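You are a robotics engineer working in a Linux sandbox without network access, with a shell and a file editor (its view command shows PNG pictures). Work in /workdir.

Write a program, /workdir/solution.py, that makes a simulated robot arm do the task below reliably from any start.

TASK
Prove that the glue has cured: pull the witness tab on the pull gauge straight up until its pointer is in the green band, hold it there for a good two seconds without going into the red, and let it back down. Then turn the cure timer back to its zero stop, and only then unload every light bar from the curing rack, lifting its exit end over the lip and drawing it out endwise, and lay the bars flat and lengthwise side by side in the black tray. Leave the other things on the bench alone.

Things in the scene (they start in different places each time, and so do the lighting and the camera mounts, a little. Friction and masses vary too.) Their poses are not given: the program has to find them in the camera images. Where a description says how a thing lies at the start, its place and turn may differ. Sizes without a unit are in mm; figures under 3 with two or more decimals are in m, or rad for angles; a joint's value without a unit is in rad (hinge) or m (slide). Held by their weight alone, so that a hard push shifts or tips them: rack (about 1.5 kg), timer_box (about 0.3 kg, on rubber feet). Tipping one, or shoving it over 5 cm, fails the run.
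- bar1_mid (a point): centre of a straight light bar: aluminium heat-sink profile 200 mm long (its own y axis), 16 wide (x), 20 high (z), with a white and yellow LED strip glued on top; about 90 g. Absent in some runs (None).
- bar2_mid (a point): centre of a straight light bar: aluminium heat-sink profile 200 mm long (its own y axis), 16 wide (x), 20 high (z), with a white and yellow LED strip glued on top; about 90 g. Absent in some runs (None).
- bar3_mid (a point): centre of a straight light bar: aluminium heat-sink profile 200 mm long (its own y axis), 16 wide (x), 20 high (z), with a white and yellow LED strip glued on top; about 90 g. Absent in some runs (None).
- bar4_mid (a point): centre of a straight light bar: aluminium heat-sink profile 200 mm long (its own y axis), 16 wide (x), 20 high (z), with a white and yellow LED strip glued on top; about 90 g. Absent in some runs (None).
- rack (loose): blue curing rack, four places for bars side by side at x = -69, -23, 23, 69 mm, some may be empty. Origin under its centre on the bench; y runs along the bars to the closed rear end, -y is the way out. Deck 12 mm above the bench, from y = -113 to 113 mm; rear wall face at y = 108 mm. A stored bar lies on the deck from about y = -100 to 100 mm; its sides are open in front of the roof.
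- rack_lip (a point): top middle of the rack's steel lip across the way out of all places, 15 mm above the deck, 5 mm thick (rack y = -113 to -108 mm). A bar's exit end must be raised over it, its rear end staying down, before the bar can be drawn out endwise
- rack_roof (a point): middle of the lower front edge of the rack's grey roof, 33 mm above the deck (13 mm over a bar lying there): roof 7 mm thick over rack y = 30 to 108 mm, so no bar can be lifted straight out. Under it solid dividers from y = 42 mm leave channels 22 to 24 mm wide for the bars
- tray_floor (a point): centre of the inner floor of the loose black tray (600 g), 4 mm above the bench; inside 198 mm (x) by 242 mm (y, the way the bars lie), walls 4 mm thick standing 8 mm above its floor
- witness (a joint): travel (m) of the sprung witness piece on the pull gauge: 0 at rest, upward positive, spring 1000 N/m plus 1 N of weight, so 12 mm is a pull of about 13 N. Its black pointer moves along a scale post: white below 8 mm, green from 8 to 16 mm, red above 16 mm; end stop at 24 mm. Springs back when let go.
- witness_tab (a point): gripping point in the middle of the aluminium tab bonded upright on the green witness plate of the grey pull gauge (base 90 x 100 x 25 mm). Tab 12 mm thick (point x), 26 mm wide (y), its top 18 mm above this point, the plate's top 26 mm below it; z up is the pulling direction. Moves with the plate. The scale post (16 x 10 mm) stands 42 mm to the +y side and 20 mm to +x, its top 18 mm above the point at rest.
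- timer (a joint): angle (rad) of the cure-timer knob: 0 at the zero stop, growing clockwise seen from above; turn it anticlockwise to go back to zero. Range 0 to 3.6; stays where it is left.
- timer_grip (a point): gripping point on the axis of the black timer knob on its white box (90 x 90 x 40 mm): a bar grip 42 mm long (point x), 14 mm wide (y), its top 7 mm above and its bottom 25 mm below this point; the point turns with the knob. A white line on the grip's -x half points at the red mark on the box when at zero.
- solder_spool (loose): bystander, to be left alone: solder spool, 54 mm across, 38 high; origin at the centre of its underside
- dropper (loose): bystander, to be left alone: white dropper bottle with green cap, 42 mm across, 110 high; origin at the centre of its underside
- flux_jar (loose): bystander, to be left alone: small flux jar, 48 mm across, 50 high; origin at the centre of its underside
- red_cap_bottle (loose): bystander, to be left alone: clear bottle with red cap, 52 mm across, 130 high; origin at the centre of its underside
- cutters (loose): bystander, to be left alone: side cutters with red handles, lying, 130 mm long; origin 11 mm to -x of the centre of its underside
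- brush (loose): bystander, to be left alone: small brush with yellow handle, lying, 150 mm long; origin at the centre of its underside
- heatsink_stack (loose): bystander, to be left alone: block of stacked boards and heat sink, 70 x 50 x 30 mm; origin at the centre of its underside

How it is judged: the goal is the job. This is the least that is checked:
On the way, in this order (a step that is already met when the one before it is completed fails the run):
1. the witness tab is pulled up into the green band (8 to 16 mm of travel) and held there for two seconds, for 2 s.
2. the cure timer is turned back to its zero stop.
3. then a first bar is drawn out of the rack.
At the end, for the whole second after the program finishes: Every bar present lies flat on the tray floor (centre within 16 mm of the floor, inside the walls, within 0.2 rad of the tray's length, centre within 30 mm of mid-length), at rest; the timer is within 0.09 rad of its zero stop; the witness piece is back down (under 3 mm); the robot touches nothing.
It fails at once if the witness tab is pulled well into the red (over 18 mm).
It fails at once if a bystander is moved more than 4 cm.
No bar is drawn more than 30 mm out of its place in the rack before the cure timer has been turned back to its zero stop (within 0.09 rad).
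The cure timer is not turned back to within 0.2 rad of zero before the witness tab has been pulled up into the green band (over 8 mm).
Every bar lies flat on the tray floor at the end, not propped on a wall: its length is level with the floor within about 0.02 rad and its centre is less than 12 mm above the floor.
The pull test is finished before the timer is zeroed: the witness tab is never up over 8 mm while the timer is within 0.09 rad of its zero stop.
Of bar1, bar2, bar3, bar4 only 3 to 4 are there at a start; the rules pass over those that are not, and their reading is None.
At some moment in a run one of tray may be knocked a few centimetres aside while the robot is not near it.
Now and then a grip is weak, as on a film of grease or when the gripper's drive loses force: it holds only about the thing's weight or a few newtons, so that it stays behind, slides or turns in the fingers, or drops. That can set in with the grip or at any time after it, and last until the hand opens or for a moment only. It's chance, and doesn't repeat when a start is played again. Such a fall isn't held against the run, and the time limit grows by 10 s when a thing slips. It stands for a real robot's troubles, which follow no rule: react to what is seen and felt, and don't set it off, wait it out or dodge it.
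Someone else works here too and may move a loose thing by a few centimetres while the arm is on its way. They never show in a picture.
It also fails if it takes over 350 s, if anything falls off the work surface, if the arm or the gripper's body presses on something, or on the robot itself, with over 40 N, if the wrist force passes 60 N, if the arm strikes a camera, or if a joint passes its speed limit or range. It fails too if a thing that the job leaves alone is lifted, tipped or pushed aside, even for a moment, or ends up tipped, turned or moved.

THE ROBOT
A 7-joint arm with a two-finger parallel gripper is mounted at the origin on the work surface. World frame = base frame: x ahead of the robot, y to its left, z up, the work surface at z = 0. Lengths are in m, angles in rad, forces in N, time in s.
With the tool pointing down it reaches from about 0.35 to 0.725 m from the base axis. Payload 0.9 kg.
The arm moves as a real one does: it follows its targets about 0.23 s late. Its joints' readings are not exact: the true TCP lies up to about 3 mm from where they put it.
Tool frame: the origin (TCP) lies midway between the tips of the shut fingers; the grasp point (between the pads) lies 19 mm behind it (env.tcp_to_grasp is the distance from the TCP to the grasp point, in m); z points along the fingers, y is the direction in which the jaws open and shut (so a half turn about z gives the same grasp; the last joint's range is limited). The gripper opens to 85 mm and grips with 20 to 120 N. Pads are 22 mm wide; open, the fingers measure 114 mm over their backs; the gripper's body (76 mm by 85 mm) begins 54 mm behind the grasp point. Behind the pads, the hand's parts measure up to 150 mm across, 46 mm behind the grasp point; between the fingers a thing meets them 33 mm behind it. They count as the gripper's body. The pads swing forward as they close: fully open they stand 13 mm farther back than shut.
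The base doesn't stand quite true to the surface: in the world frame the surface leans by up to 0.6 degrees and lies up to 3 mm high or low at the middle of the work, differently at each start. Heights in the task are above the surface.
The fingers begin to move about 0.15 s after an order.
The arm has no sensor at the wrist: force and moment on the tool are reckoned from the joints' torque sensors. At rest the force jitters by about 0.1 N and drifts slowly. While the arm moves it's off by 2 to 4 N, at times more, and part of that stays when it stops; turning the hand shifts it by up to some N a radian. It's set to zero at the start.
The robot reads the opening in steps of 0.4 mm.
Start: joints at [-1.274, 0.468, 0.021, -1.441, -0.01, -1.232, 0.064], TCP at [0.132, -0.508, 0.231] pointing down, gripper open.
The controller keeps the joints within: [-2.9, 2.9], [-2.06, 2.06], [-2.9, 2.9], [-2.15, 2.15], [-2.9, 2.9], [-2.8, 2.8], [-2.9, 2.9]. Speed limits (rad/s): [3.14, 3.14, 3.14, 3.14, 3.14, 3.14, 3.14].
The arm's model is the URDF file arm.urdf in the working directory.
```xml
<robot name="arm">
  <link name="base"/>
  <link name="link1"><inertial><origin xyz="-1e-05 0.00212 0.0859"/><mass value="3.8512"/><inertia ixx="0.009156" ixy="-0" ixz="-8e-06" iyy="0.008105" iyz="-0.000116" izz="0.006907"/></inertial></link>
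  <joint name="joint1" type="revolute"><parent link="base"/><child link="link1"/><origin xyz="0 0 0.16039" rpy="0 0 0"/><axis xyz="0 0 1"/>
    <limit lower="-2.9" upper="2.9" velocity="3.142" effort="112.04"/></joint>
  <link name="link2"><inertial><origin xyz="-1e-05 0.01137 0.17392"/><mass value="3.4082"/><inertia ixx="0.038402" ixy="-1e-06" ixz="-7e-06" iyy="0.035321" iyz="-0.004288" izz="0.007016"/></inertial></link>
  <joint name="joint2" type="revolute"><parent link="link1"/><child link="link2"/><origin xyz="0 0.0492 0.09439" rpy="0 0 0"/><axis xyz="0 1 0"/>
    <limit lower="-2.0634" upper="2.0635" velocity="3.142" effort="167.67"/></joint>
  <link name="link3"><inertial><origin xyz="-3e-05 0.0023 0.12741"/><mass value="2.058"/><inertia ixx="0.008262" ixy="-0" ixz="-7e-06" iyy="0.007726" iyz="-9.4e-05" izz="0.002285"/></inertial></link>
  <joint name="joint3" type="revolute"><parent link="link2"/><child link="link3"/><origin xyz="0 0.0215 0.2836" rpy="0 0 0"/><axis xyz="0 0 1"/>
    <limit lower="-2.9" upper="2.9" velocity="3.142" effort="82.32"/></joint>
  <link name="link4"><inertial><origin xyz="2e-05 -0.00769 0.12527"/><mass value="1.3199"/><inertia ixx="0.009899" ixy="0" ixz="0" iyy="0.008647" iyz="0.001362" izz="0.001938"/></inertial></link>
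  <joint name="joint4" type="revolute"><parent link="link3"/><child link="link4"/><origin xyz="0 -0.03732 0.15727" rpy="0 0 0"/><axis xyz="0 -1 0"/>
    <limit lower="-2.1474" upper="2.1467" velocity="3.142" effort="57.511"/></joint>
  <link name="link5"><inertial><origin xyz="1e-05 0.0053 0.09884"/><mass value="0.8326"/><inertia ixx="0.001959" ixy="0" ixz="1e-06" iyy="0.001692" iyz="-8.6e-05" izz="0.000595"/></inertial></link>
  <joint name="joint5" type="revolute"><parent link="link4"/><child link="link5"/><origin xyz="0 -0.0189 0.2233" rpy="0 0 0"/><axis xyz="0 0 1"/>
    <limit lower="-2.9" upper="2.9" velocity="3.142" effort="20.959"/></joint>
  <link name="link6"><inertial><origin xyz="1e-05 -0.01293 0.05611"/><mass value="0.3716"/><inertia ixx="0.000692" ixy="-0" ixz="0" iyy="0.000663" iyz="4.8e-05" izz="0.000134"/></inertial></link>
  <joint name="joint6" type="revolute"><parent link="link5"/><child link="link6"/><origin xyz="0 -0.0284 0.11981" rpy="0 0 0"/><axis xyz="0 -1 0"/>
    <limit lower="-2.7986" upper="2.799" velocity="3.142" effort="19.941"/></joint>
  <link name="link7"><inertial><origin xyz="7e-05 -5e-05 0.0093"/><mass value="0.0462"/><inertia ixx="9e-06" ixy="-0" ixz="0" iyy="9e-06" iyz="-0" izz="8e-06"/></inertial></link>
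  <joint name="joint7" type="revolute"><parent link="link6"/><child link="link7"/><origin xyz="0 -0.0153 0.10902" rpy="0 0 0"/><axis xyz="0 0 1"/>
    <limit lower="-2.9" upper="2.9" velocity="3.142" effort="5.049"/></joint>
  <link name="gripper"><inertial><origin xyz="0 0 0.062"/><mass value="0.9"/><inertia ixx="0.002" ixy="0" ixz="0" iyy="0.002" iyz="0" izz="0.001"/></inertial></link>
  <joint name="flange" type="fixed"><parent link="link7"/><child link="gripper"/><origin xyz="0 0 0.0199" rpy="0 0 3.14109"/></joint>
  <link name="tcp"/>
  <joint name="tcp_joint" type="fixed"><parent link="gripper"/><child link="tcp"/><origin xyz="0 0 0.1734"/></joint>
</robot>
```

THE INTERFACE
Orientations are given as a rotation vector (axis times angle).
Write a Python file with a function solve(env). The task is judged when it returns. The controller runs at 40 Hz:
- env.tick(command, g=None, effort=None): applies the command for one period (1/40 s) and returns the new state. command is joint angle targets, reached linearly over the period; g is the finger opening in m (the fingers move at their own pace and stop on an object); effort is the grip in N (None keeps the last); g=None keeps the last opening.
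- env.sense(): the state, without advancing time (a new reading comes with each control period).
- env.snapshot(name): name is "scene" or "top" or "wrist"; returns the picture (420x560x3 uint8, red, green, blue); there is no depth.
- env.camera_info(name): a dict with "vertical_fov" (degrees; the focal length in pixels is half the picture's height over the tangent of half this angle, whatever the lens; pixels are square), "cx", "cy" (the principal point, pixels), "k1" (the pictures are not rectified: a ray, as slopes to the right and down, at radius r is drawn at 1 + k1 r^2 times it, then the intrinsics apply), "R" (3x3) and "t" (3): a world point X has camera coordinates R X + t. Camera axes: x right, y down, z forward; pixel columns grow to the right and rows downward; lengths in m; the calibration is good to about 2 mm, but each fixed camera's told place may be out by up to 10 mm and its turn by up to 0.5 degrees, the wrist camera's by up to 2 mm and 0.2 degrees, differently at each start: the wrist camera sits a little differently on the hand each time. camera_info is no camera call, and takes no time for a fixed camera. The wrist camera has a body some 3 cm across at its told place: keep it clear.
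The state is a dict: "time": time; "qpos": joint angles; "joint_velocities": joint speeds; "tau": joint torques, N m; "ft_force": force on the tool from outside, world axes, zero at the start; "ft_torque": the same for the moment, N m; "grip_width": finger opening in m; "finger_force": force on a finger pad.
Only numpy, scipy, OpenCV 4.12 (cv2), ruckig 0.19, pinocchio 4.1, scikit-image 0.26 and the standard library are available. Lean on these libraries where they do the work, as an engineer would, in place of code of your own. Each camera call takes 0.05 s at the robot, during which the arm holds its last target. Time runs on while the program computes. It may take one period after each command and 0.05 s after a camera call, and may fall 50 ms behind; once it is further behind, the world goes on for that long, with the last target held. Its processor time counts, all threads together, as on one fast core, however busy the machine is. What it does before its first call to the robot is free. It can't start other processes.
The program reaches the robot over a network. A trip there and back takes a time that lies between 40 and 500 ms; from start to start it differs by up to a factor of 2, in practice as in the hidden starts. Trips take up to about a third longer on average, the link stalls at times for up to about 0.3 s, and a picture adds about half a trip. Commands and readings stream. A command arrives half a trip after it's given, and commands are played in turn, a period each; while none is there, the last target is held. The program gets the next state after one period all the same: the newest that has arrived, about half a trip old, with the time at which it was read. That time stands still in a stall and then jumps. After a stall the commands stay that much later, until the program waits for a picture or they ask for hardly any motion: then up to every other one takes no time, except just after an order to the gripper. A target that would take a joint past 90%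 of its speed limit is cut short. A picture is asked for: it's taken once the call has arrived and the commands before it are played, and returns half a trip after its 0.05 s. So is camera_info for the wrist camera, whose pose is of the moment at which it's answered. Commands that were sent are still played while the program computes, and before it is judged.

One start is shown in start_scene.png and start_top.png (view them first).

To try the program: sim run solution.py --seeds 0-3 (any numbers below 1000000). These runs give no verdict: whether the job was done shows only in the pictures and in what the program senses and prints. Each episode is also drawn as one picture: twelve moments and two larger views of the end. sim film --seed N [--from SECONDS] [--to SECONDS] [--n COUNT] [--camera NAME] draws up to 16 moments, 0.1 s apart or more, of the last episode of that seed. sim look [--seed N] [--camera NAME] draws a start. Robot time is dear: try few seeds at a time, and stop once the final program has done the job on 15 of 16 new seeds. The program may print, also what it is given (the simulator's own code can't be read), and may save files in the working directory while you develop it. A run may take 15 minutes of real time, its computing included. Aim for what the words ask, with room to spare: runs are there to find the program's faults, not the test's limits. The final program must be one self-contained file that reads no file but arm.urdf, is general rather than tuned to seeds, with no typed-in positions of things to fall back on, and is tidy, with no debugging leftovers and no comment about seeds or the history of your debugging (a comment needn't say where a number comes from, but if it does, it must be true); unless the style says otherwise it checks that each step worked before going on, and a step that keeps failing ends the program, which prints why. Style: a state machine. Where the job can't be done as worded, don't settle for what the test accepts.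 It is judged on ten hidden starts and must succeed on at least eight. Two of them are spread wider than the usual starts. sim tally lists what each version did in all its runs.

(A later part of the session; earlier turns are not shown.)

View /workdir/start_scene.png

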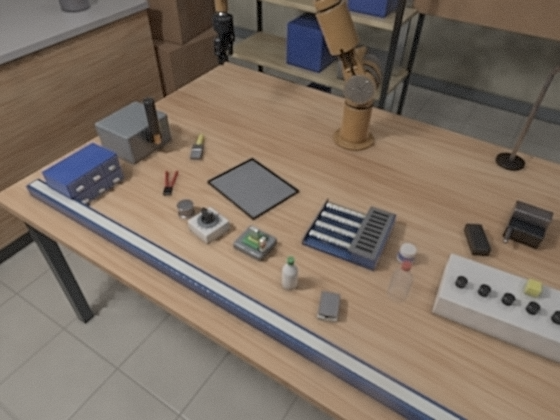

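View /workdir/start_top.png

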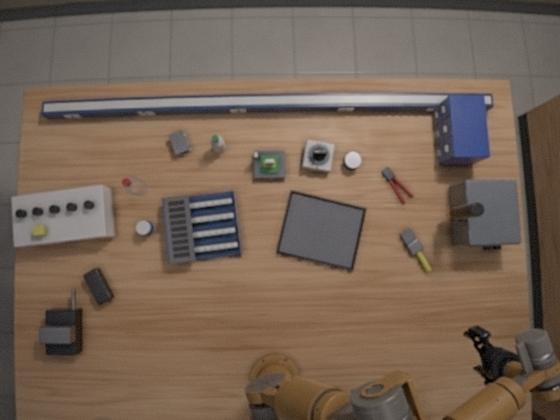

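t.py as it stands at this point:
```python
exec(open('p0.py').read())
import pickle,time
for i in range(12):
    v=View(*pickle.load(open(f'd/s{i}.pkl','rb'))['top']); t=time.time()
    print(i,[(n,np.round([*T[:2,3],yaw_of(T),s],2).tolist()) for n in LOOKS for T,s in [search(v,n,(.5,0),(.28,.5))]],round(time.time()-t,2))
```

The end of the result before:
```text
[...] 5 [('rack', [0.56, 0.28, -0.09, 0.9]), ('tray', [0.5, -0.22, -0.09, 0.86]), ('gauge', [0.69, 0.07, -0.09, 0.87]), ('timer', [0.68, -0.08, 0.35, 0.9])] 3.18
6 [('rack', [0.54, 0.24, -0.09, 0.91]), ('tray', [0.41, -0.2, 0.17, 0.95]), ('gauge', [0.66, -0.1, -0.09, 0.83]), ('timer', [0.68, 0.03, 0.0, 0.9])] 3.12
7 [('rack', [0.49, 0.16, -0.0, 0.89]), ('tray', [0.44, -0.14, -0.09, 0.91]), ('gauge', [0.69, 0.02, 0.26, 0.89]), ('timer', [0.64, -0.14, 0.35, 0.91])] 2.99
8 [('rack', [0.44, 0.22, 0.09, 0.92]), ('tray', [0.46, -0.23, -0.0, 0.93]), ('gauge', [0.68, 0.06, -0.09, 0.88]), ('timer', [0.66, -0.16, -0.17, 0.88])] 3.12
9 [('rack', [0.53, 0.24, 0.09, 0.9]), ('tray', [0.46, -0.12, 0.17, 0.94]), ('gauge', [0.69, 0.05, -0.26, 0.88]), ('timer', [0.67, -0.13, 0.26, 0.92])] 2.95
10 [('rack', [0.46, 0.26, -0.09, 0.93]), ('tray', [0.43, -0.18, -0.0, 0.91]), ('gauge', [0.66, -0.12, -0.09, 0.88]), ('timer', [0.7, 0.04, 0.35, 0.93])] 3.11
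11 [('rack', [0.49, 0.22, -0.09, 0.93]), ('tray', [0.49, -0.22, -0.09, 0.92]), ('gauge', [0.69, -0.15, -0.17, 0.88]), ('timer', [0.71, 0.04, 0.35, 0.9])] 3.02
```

```bash
cd /workdir; cat > e2b.py <<'E'
import pickle
def solve(env):
    np.set_printoptions(precision=4,suppress=True)
    a=Arm(env); v=a.look('top'); P={n:search(v,n,(.5,0),(.28,.5))[0] for n in LOOKS}
    out=[]
    def shot(name,T):
        a.swing(T); t=a.state['time']; a.settle(); t2=a.state['time']; w=a.look(); a.wait(.3)
        C=np.eye(4);C[:3,:3]=w.R.T;C[:3,3]=w.eye
        X=np.linalg.inv(a.actual)@C
        print(name,round(t,2),round(t2-t,2),'err',(a.actual-a.target)[:3,3]*1e3,'cam',X[:3,3]*1e3,Rotation.from_matrix(X[:3,:3]).as_rotvec(),a.state['ft_force'],a.q)
        out.append((name,w.image,w.info,a.actual))
    for n,z in (('gauge',.10),('timer',.11)):
        T=P[n]; y=yaw_of(T)
        shot(n,hand(T[:3,3]+[0,0,.2],y-np.pi/2))
        shot(n,hand(T[:3,3]+[0,0,z],y-np.pi/2))
        shot(n,hand(T[:3,3]+[0,0,z+.03],y))
        shot(n,hand(T[:3,3]+[0,0,z+.03],y+np.pi/2))
        a.line(shifted(a.target,[0,0,.07]))
    T=P['rack']; y=yaw_of(T)
    shot('rack',hand(T[:3,3]+[0,0,.22],y-np.pi/2))
    shot('rack',hand(apply(T,[0,0.02,.14]),y-np.pi/2))
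    shot('rack',hand(apply(T,[0.023,0.0,.07]),y-np.pi/2))
    a.line(shifted(a.target,[0,0,.1]))
    T=P['tray']; y=yaw_of(T)
    shot('tray',hand(apply(T,[0,0.02,.2]),y-np.pi/2))
    pickle.dump((P,out),open(f"d/w_{int(P['rack'][0,3]*1000)}.pkl",'wb'))
    im=[o[1][...,::-1] for o in out]
    cv2.imwrite('m.png',np.vstack([np.hstack(im[i:i+3]) for i in range(0,12,3)]))
E
cat p0.py p2.py e2b.py > e2.py; time sim run e2.py --seeds 0
```

View /workdir/m.png

```text
seed 0: ran (36.06 s, 0.65 s of it while the program computed)
  peaks (forces smoothed over 0.04 s; joint_speed as a share of its limit): {'wrist_N': 2.09, 'joint_speed': 0.58}
  printed:
    gauge 2.58 0.8 err [ 0.0044  0.0198 -0.0069] cam [  82.1649    6.5582 -142.68  ] [-0.2523 -0.2537  1.5553] [-0.3893 -0.4841 -0.7852] [ 0.1064  0.8629  0.0206 -0.8198 -0.0157 -1.459   1.8673]
    gauge 4.45 0.82 err [0.0028 0.1773 0.015 ] cam [  81.5578    6.6124 -142.7257] [-0.2524 -0.2536  1.5543] [ 1.4257 -0.4635 -0.4382] [ 0.1053  0.928   0.0206 -0.9872 -0.0175 -1.2265  1.8694]
    gauge 7.16 0.85 err [ 0.0451 -0.3346  0.0091] cam [  82.0967    6.5759 -142.6407] [-0.2523 -0.2537  1.5552] [-4.2583 -1.0519 -0.2822] [ 0.1055  0.9027  0.0206 -0.9478 -0.0168 -1.2912  0.2979]
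    gauge 9.9 0.87 err [-0.0084 -0.0879 -0.0092] cam [  82.1156    6.5606 -142.6613] [-0.2523 -0.2537  1.5552] [-4.0673 -5.9628 -1.1596] [ 0.1055  0.9027  0.0206 -0.9478 -0.0168 -1.2912 -1.2728]
    timer 13.9 0.81 err [-0.0966  0.0726 -0.0361] cam [  82.0814    6.559  -142.6902] [-0.2523 -0.2537  1.5551] [ 1.1209 -0.5876 -0.6062] [-0.1539  0.8705  0.0206 -0.8046 -0.0158 -1.4666  1.6942]
    timer 15.74 0.83 err [0.0136 0.0334 0.0176] cam [  82.0893    6.5437 -142.7037] [-0.2523 -0.2538  1.5552] [ 1.5305 -0.515  -0.8542] [-0.1549  0.9255  0.0206 -0.9616 -0.0173 -1.2546  1.696 ]
    timer 18.38 0.94 err [-0.0459 -0.3424  0.0122] cam [  82.0941    6.5492 -142.6269] [-0.2523 -0.2537  1.5552] [-3.9684  0.1792 -0.9774] [-0.1546  0.902   0.0206 -0.919  -0.0167 -1.3207  0.1246]
    timer 21.21 0.82 err [-0.013  -0.0835 -0.0091] cam [  82.1022    6.5522 -142.662 ] [-0.2523 -0.2537  1.5552] [-3.5691 -4.9217 -0.9252] [-0.1546  0.902   0.0206 -0.919  -0.0167 -1.3207 -1.4462]
    rack 25.59 1.03 err [-0.0302  0.0513 -0.0058] cam [  82.0934    6.5589 -142.6679] [-0.2523 -0.2537  1.5552] [ 0.4744 -1.3534 -1.0024] [ 0.412   0.5112  0.0206 -1.4059 -0.0107 -1.2247  2.0922]
    rack 27.8 0.93 err [-0.0029 -0.0266 -0.004 ] cam [  82.0787    6.5509 -142.6861] [-0.2523 -0.2538  1.5551] [ 0.7811  0.5201 -0.3361] [ 0.4438  0.6076  0.0206 -1.4944 -0.0136 -1.0398  2.1262]
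    rack 29.82 0.76 err [0.0123 0.0066 0.0135] cam [  82.0647    6.5623 -142.7256] [-0.2523 -0.2538  1.5551] [ 0.8549 -0.0685  1.0121] [ 0.3922  0.7192  0.0206 -1.5229 -0.0173 -0.8996  2.077 ]
    tray 32.92 0.94 err [-0.0217 -0.0228 -0.007 ] cam [  82.0573    6.5044 -142.6804] [-0.2523 -0.2537  1.555 ] [ 0.4863 -0.0835 -0.0045] [-0.187   0.3274  0.0206 -1.7603 -0.0076 -1.054   1.3203]
seed 0 drawn, picture: /workdir/pics/film_14_0.png
1 run

real	1m44.489s
user	0m0.066s
sys	0m0.036s
```

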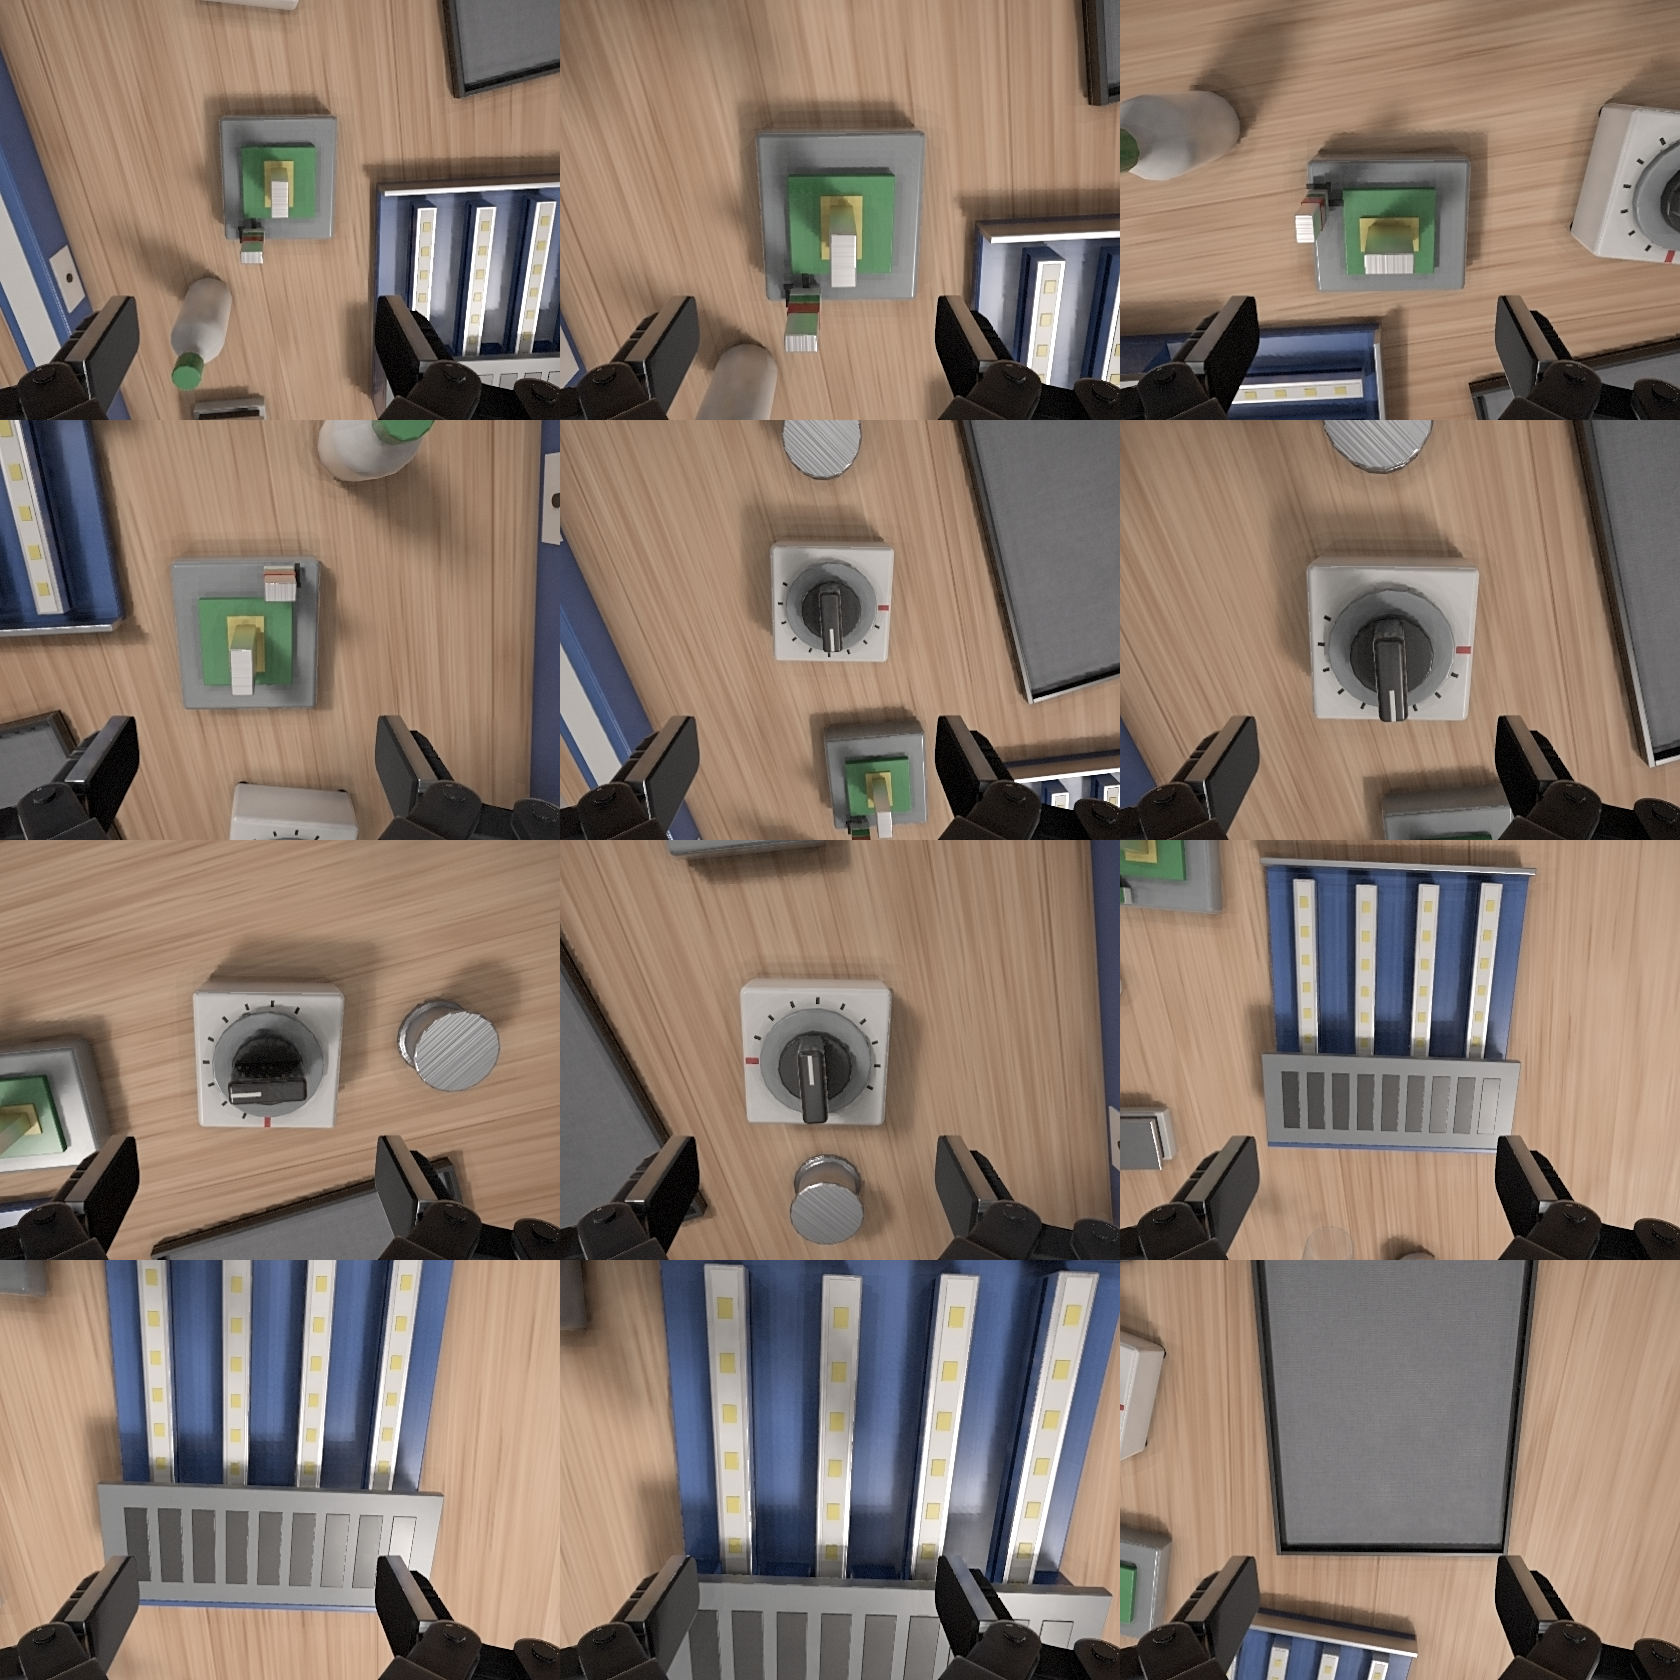

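```bash
cd /workdir; ls d; cat > t.py <<'E'
exec(open('p0.py').read())
import pickle,glob
P,out=pickle.load(open(glob.glob('d/w_*')[0],'rb'))
def crop(i,cx,cy,r=110): return cv2.resize(out[i][1][cy-r:cy+r,cx-r:cx+r,::-1],None,fx=3.5,fy=3.5,interpolation=cv2.INTER_CUBIC)
cv2.imwrite('m.png',np.vstack([np.hstack([crop(1,280,245),crop(2,270,220)]),np.hstack([crop(5,272,220),crop(6,270,215)])]))
def rect(i,T,xs,ys): return np.nan_to_num(View(*out[i][1:3]).plan(T,xs,ys))[...,::-1]
g=np.arange(-.13,.13,.0003)
cv2.imwrite('m2.png',np.hstack([rect(8,shifted(P['rack'],[0,0,.032]),g,g),rect(10,shifted(P['rack'],[0,0,.032]),g,g)]))
E
python t.py
```

View /workdir/m.png

View /workdir/m2.png

```text
s0.pkl
s1.pkl
s10.pkl
s11.pkl
s2.pkl
s3.pkl
s4.pkl
s5.pkl
s6.pkl
s7.pkl
s8.pkl
s9.pkl
w_504.pkl
[ WARN:0@1.963] global loadsave.cpp:1063 imwrite_ Unsupported depth image for selected encoder is fallbacked to CV_8U.
```

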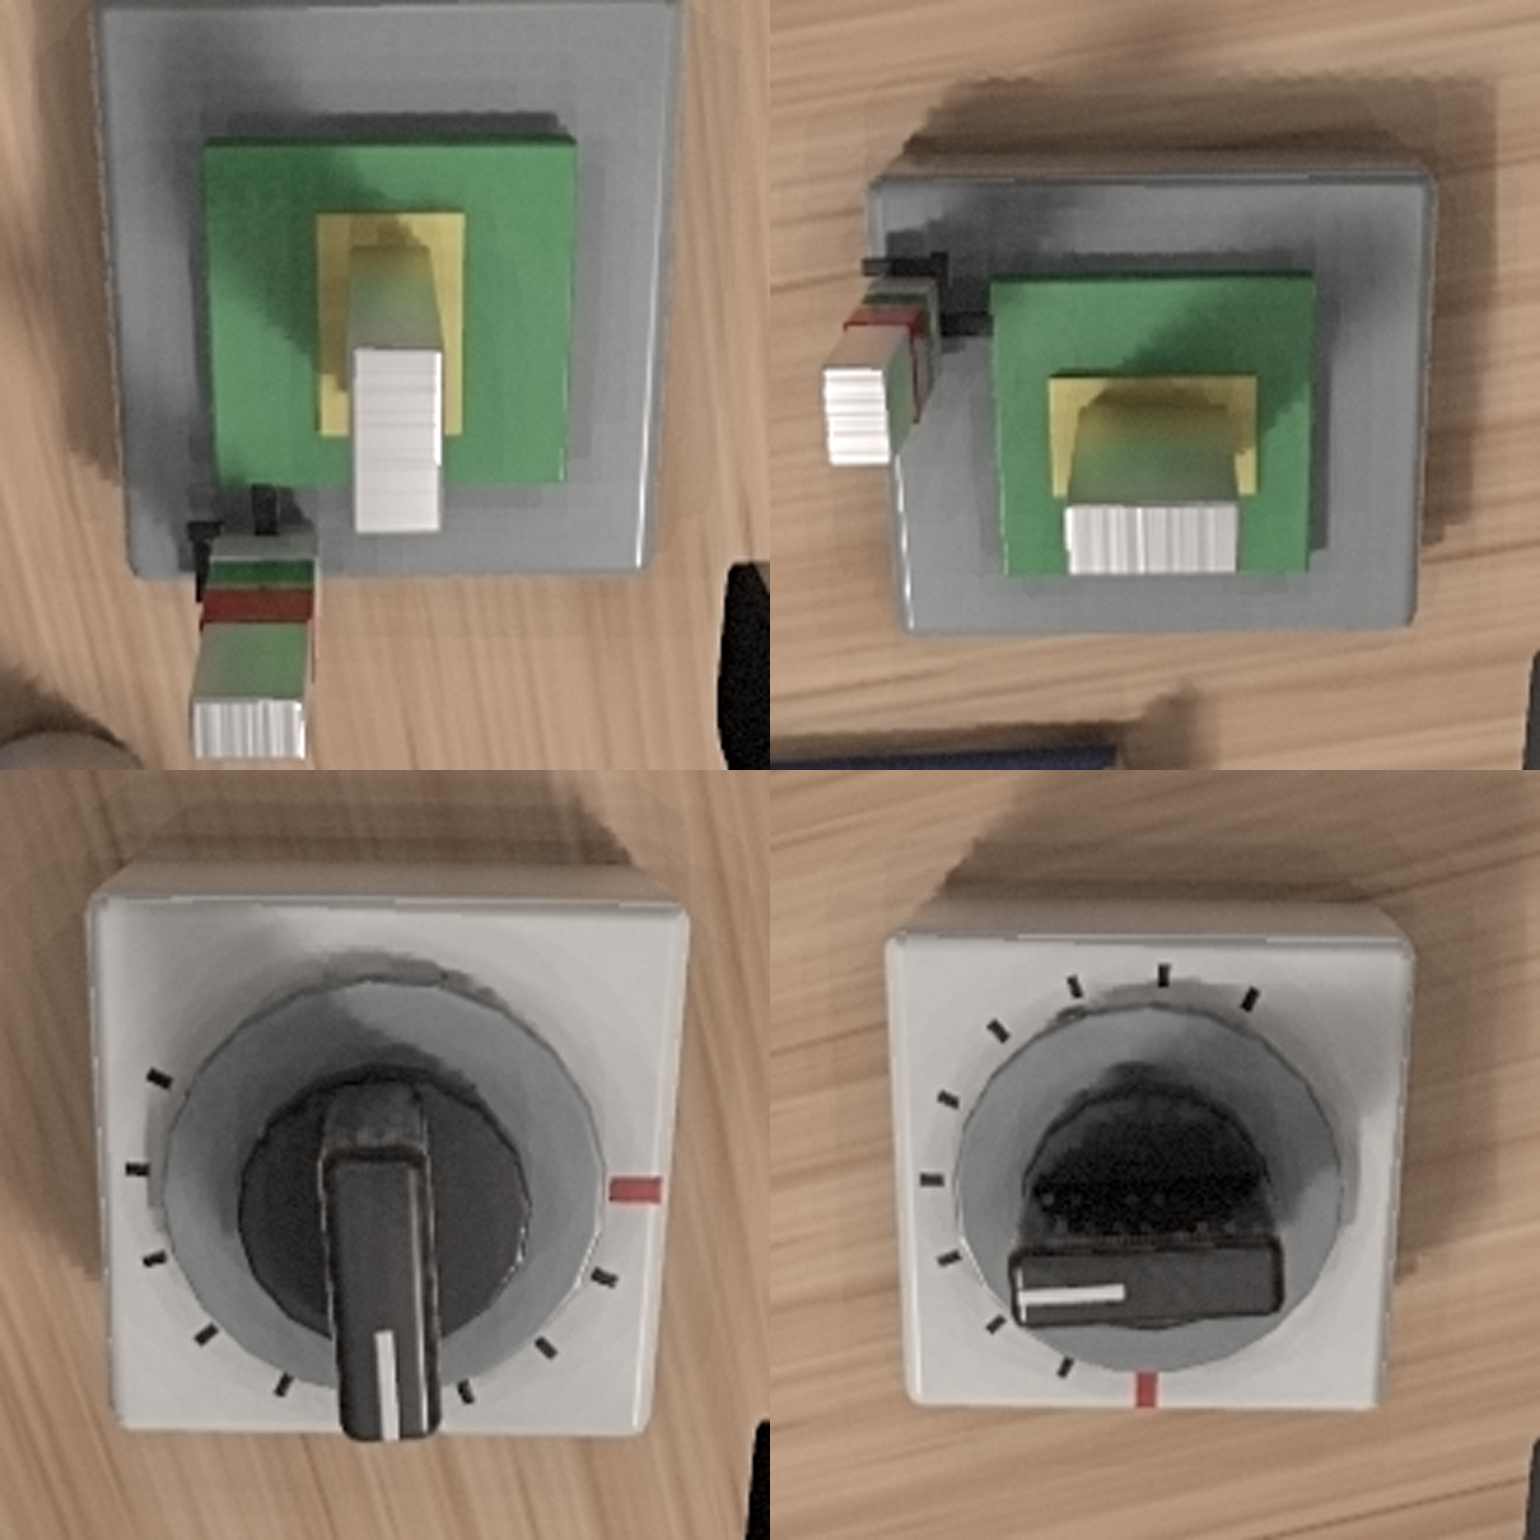

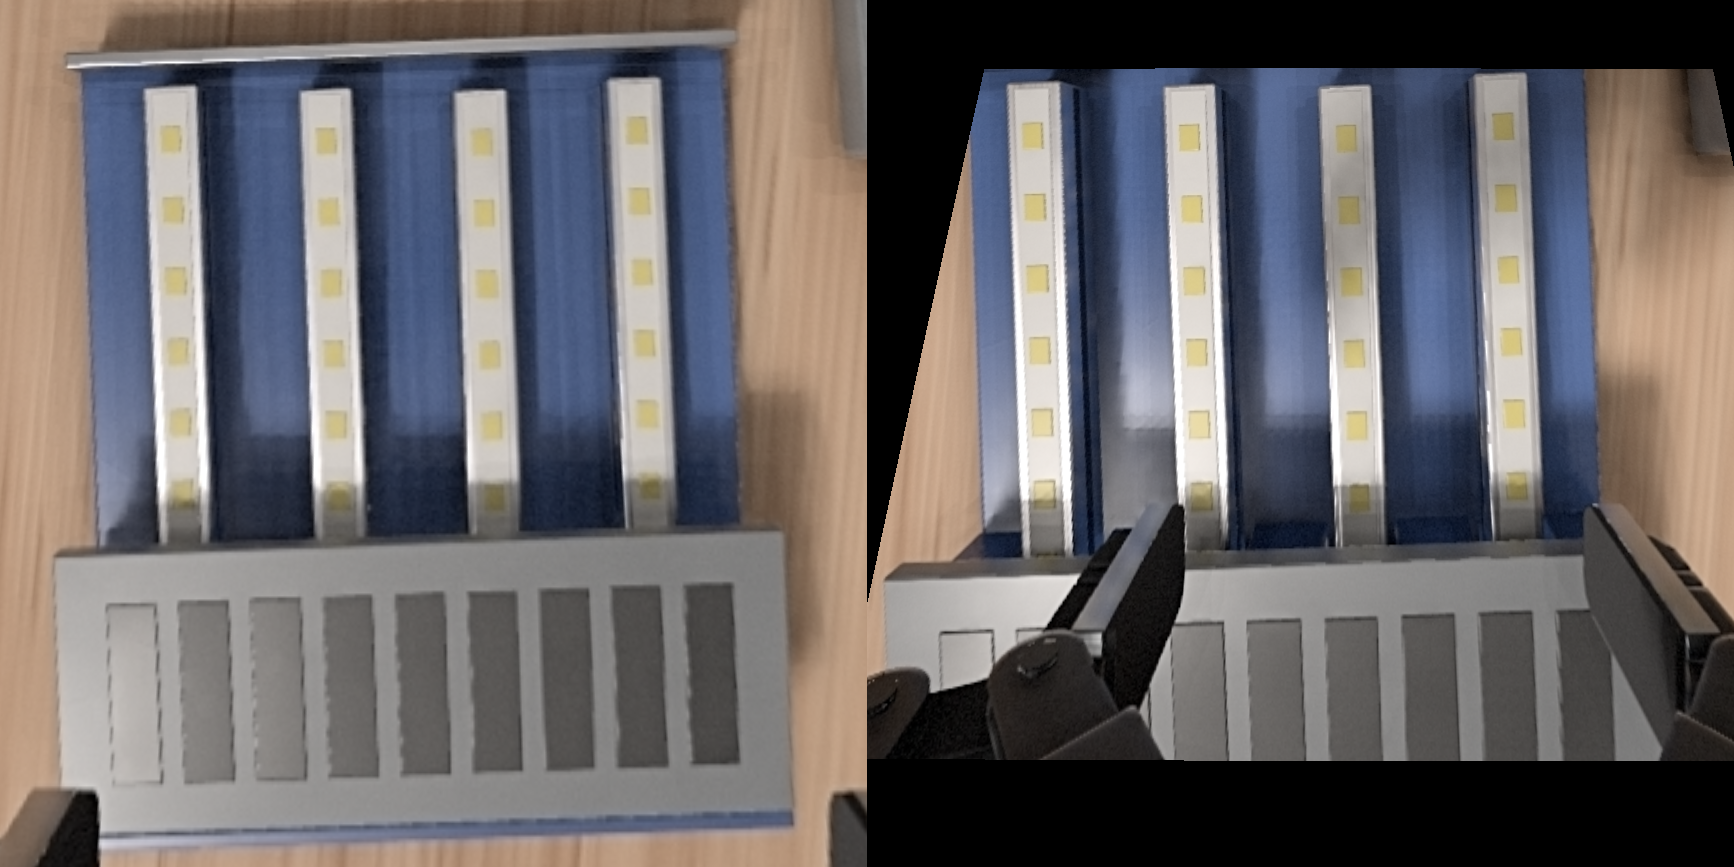

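```bash
cd /workdir; cat > p1a.py <<'E'

# Weights on (brightness, warmth, greenness) by which an outline's inside exceeds its outside.
DARK, BRIGHT, COOL, WARM, GREENER = np.array([[-2, 0, 0], [2, 0, 0], [0, -1, 0], [0, 1, 0], [0, 0, 1.0]])


def edge(a, b, contrast, step=3.0):
    """Probes along a straight edge (mm) whose inside is to the left, seen from above."""
    a, b = np.array(a, float), np.array(b, float)
    length = np.linalg.norm(b - a)
    count = max(2, int(length / step))
    along = np.linspace(0.12, 0.88, count)[:, None]
    return np.hstack([(a + along * (b - a)) * MM, np.tile(np.r_[(b - a) / length, contrast], (count, 1))])


def outline(x0, x1, y0, y1, z, contrast, step=3.0):
    corners = [(x0, y0, z), (x1, y0, z), (x1, y1, z), (x0, y1, z)]
    return np.vstack([edge(corners[i - 1], corners[i], contrast, step) for i in range(4)])


def placed(T, probes):
    return np.hstack([apply(T, probes[:, :3]), probes[:, 3:6] @ T[:3, :3].T, probes[:, 6:]])


def find_edges(view, probes, reach):
    """For each probe: the strongest fitting edge within reach pixels, its normal and strength."""
    pixels = view.project(probes[:, :3])
    tangent = view.project(probes[:, :3] + MM * probes[:, 3:6]) - pixels
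    tangent /= np.linalg.norm(tangent, axis=1, keepdims=True)
    inward = np.c_[tangent[:, 1], -tangent[:, 0]]
    steps = np.arange(-reach - 1.5, reach + 1.6, 0.5)
    lines = pixels[:, None] + steps[None, :, None] * inward[:, None]
    colours = sum(view.sample(lines + k * tangent[:, None]) for k in (-1, 0, 1)) / 3
    level = (features(colours) * probes[:, None, 6:]).sum(-1)
    rise = np.nan_to_num(level[:, 4:] - level[:, :-4])
    steps = steps[2:-2]
    index = 1 + np.argmax((rise * (1 - 0.4 * (steps / reach) ** 2))[:, 1:-1], axis=1)
    before, peak, after = (rise[np.arange(len(rise)), index + k] for k in (-1, 0, 1))
    offset = np.clip(0.5 * (before - after) / np.minimum(before - 2 * peak + after, -1e-6), -1, 1)
    return pixels + (steps[index] + 0.5 * offset)[:, None] * inward, inward, peak


def fit_edges(view, probes, T, spread, reaches=(10, 6, 3, 2)):
    """Moves a model onto the picture's edges. spread: how far x, y, z, yaw, roll and pitch
    may be off (0: fixed). Returns the pose and the share of probes that lie on an edge."""
    spread = np.array(spread, float)
    free = spread > 0

    def moved(x):
        change = np.zeros(6)
        change[free] = x * spread[free]
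        return T @ pose(*change)

    def misses(x, points, found, normals):
        return ((view.project(apply(moved(x), points)) - found) * normals).sum(1)

    x = np.zeros(free.sum())
    for reach in reaches:
        found, normals, strength = find_edges(view, placed(moved(x), probes), reach)
        seen = strength > 0.07
        if seen.sum() < 6:
            return T, 0.0
        data = probes[seen, :3], found[seen], normals[seen]
        x = least_squares(lambda x: np.r_[misses(x, *data), 0.5 * x], x,
                          loss="cauchy", f_scale=0.25 * reach, max_nfev=15).x
    return moved(x), (np.abs(misses(x, *data)) < 1.0).sum() / len(probes)

E
cat > dev.py <<'E'
import pickle,glob,time,os
for f in sorted(glob.glob('p[0-9]*.py')): exec(open(f).read())
np.set_printoptions(precision=3,suppress=True,linewidth=160)
def draw(v,items,s=3):
    im=cv2.resize(v.image[...,::-1],None,fx=s,fy=s,interpolation=cv2.INTER_CUBIC)
    for T,pr in items:
        for p in v.project(apply(T,pr[:,:3])): cv2.circle(im,tuple(int(x) for x in np.round((p+.5)*s-.5)),1,(255,0,255),-1)
    return im
def grid(ims,n,name='m.png'):
    ims=list(ims)+[ims[0]*0]*(-len(ims)%n)
    cv2.imwrite(name,np.vstack([np.hstack(ims[i:i+n]) for i in range(0,len(ims),n)]))
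class E:
    def sense(s): return {'qpos':np.array([-1.2736,  0.469 ,  0.0206, -1.442 , -0.0097, -1.232 ,  0.0644])}
arm=Arm(E())
def p6(T): return np.r_[T[:3,3]*1e3,Rotation.from_matrix(T[:3,:3]).as_euler('ZXY')]
E
cat > t.py <<'E'
exec(open('dev.py').read())
H=arm.actual
F=np.vstack([edge((11,42.6,-13),(-11,42.6,-13),DARK,2),edge((-11,42.6,-13),(-11,42.6,-45),DARK,2),edge((11,49,-13),(11,42.6,-13),DARK,1),
 edge((-11,-42.6,-13),(11,-42.6,-13),DARK,2),edge((-11,-42.6,-45),(-11,-42.6,-13),DARK,2),edge((11,-42.6,-13),(11,-49,-13),DARK,1)])
ims=[]
for i in range(12):
    v=View(*pickle.load(open(f'd/s{i}.pkl','rb'))['wrist'])
    T,q=fit_edges(v,F,H,[.003]*3+[0]*3)
    print(i,apply(np.linalg.inv(H),v.eye)*1e3,p6(np.linalg.inv(H)@T)[:3],q)
    ims.append(draw(v,[(T,F)])[800:,150:1500])
grid(ims[:4],1)
E
python t.py
```

View /workdir/m.png

```text
0 [  81.989    6.591 -143.   ] [ 0.775 -1.395 -1.906] 0.7878787878787878
1 [  82.288    6.569 -142.913] [ 0.863  0.546 -2.499] 0.7727272727272727
2 [  82.194    6.569 -143.307] [ 0.381  0.133 -1.82 ] 0.803030303030303
3 [  81.99     6.575 -142.998] [ 1.718 -0.024 -2.699] 0.7878787878787878
4 [  81.989    6.59  -143.001] [ 1.691 -0.017 -0.113] 0.7727272727272727
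5 [  82.068    6.577 -142.589] [ 2.944  0.34  -0.527] 0.7727272727272727
6 [  82.07     6.576 -142.59 ] [ 1.462 -0.619 -2.035] 0.7878787878787878
7 [  82.194    6.58  -143.307] [ 1.726  0.571 -3.361] 0.7878787878787878
8 [  82.288    6.572 -142.912] [ 1.371 -0.814 -1.963] 0.803030303030303
9 [  81.99     6.59  -142.997] [ 1.443  0.684 -2.087] 0.7878787878787878
10 [  82.194    6.572 -143.306] [ 0.187  0.45  -1.538] 0.7878787878787878
11 [  82.287    6.575 -142.913] [ 0.671 -1.306 -0.638] 0.7727272727272727
```

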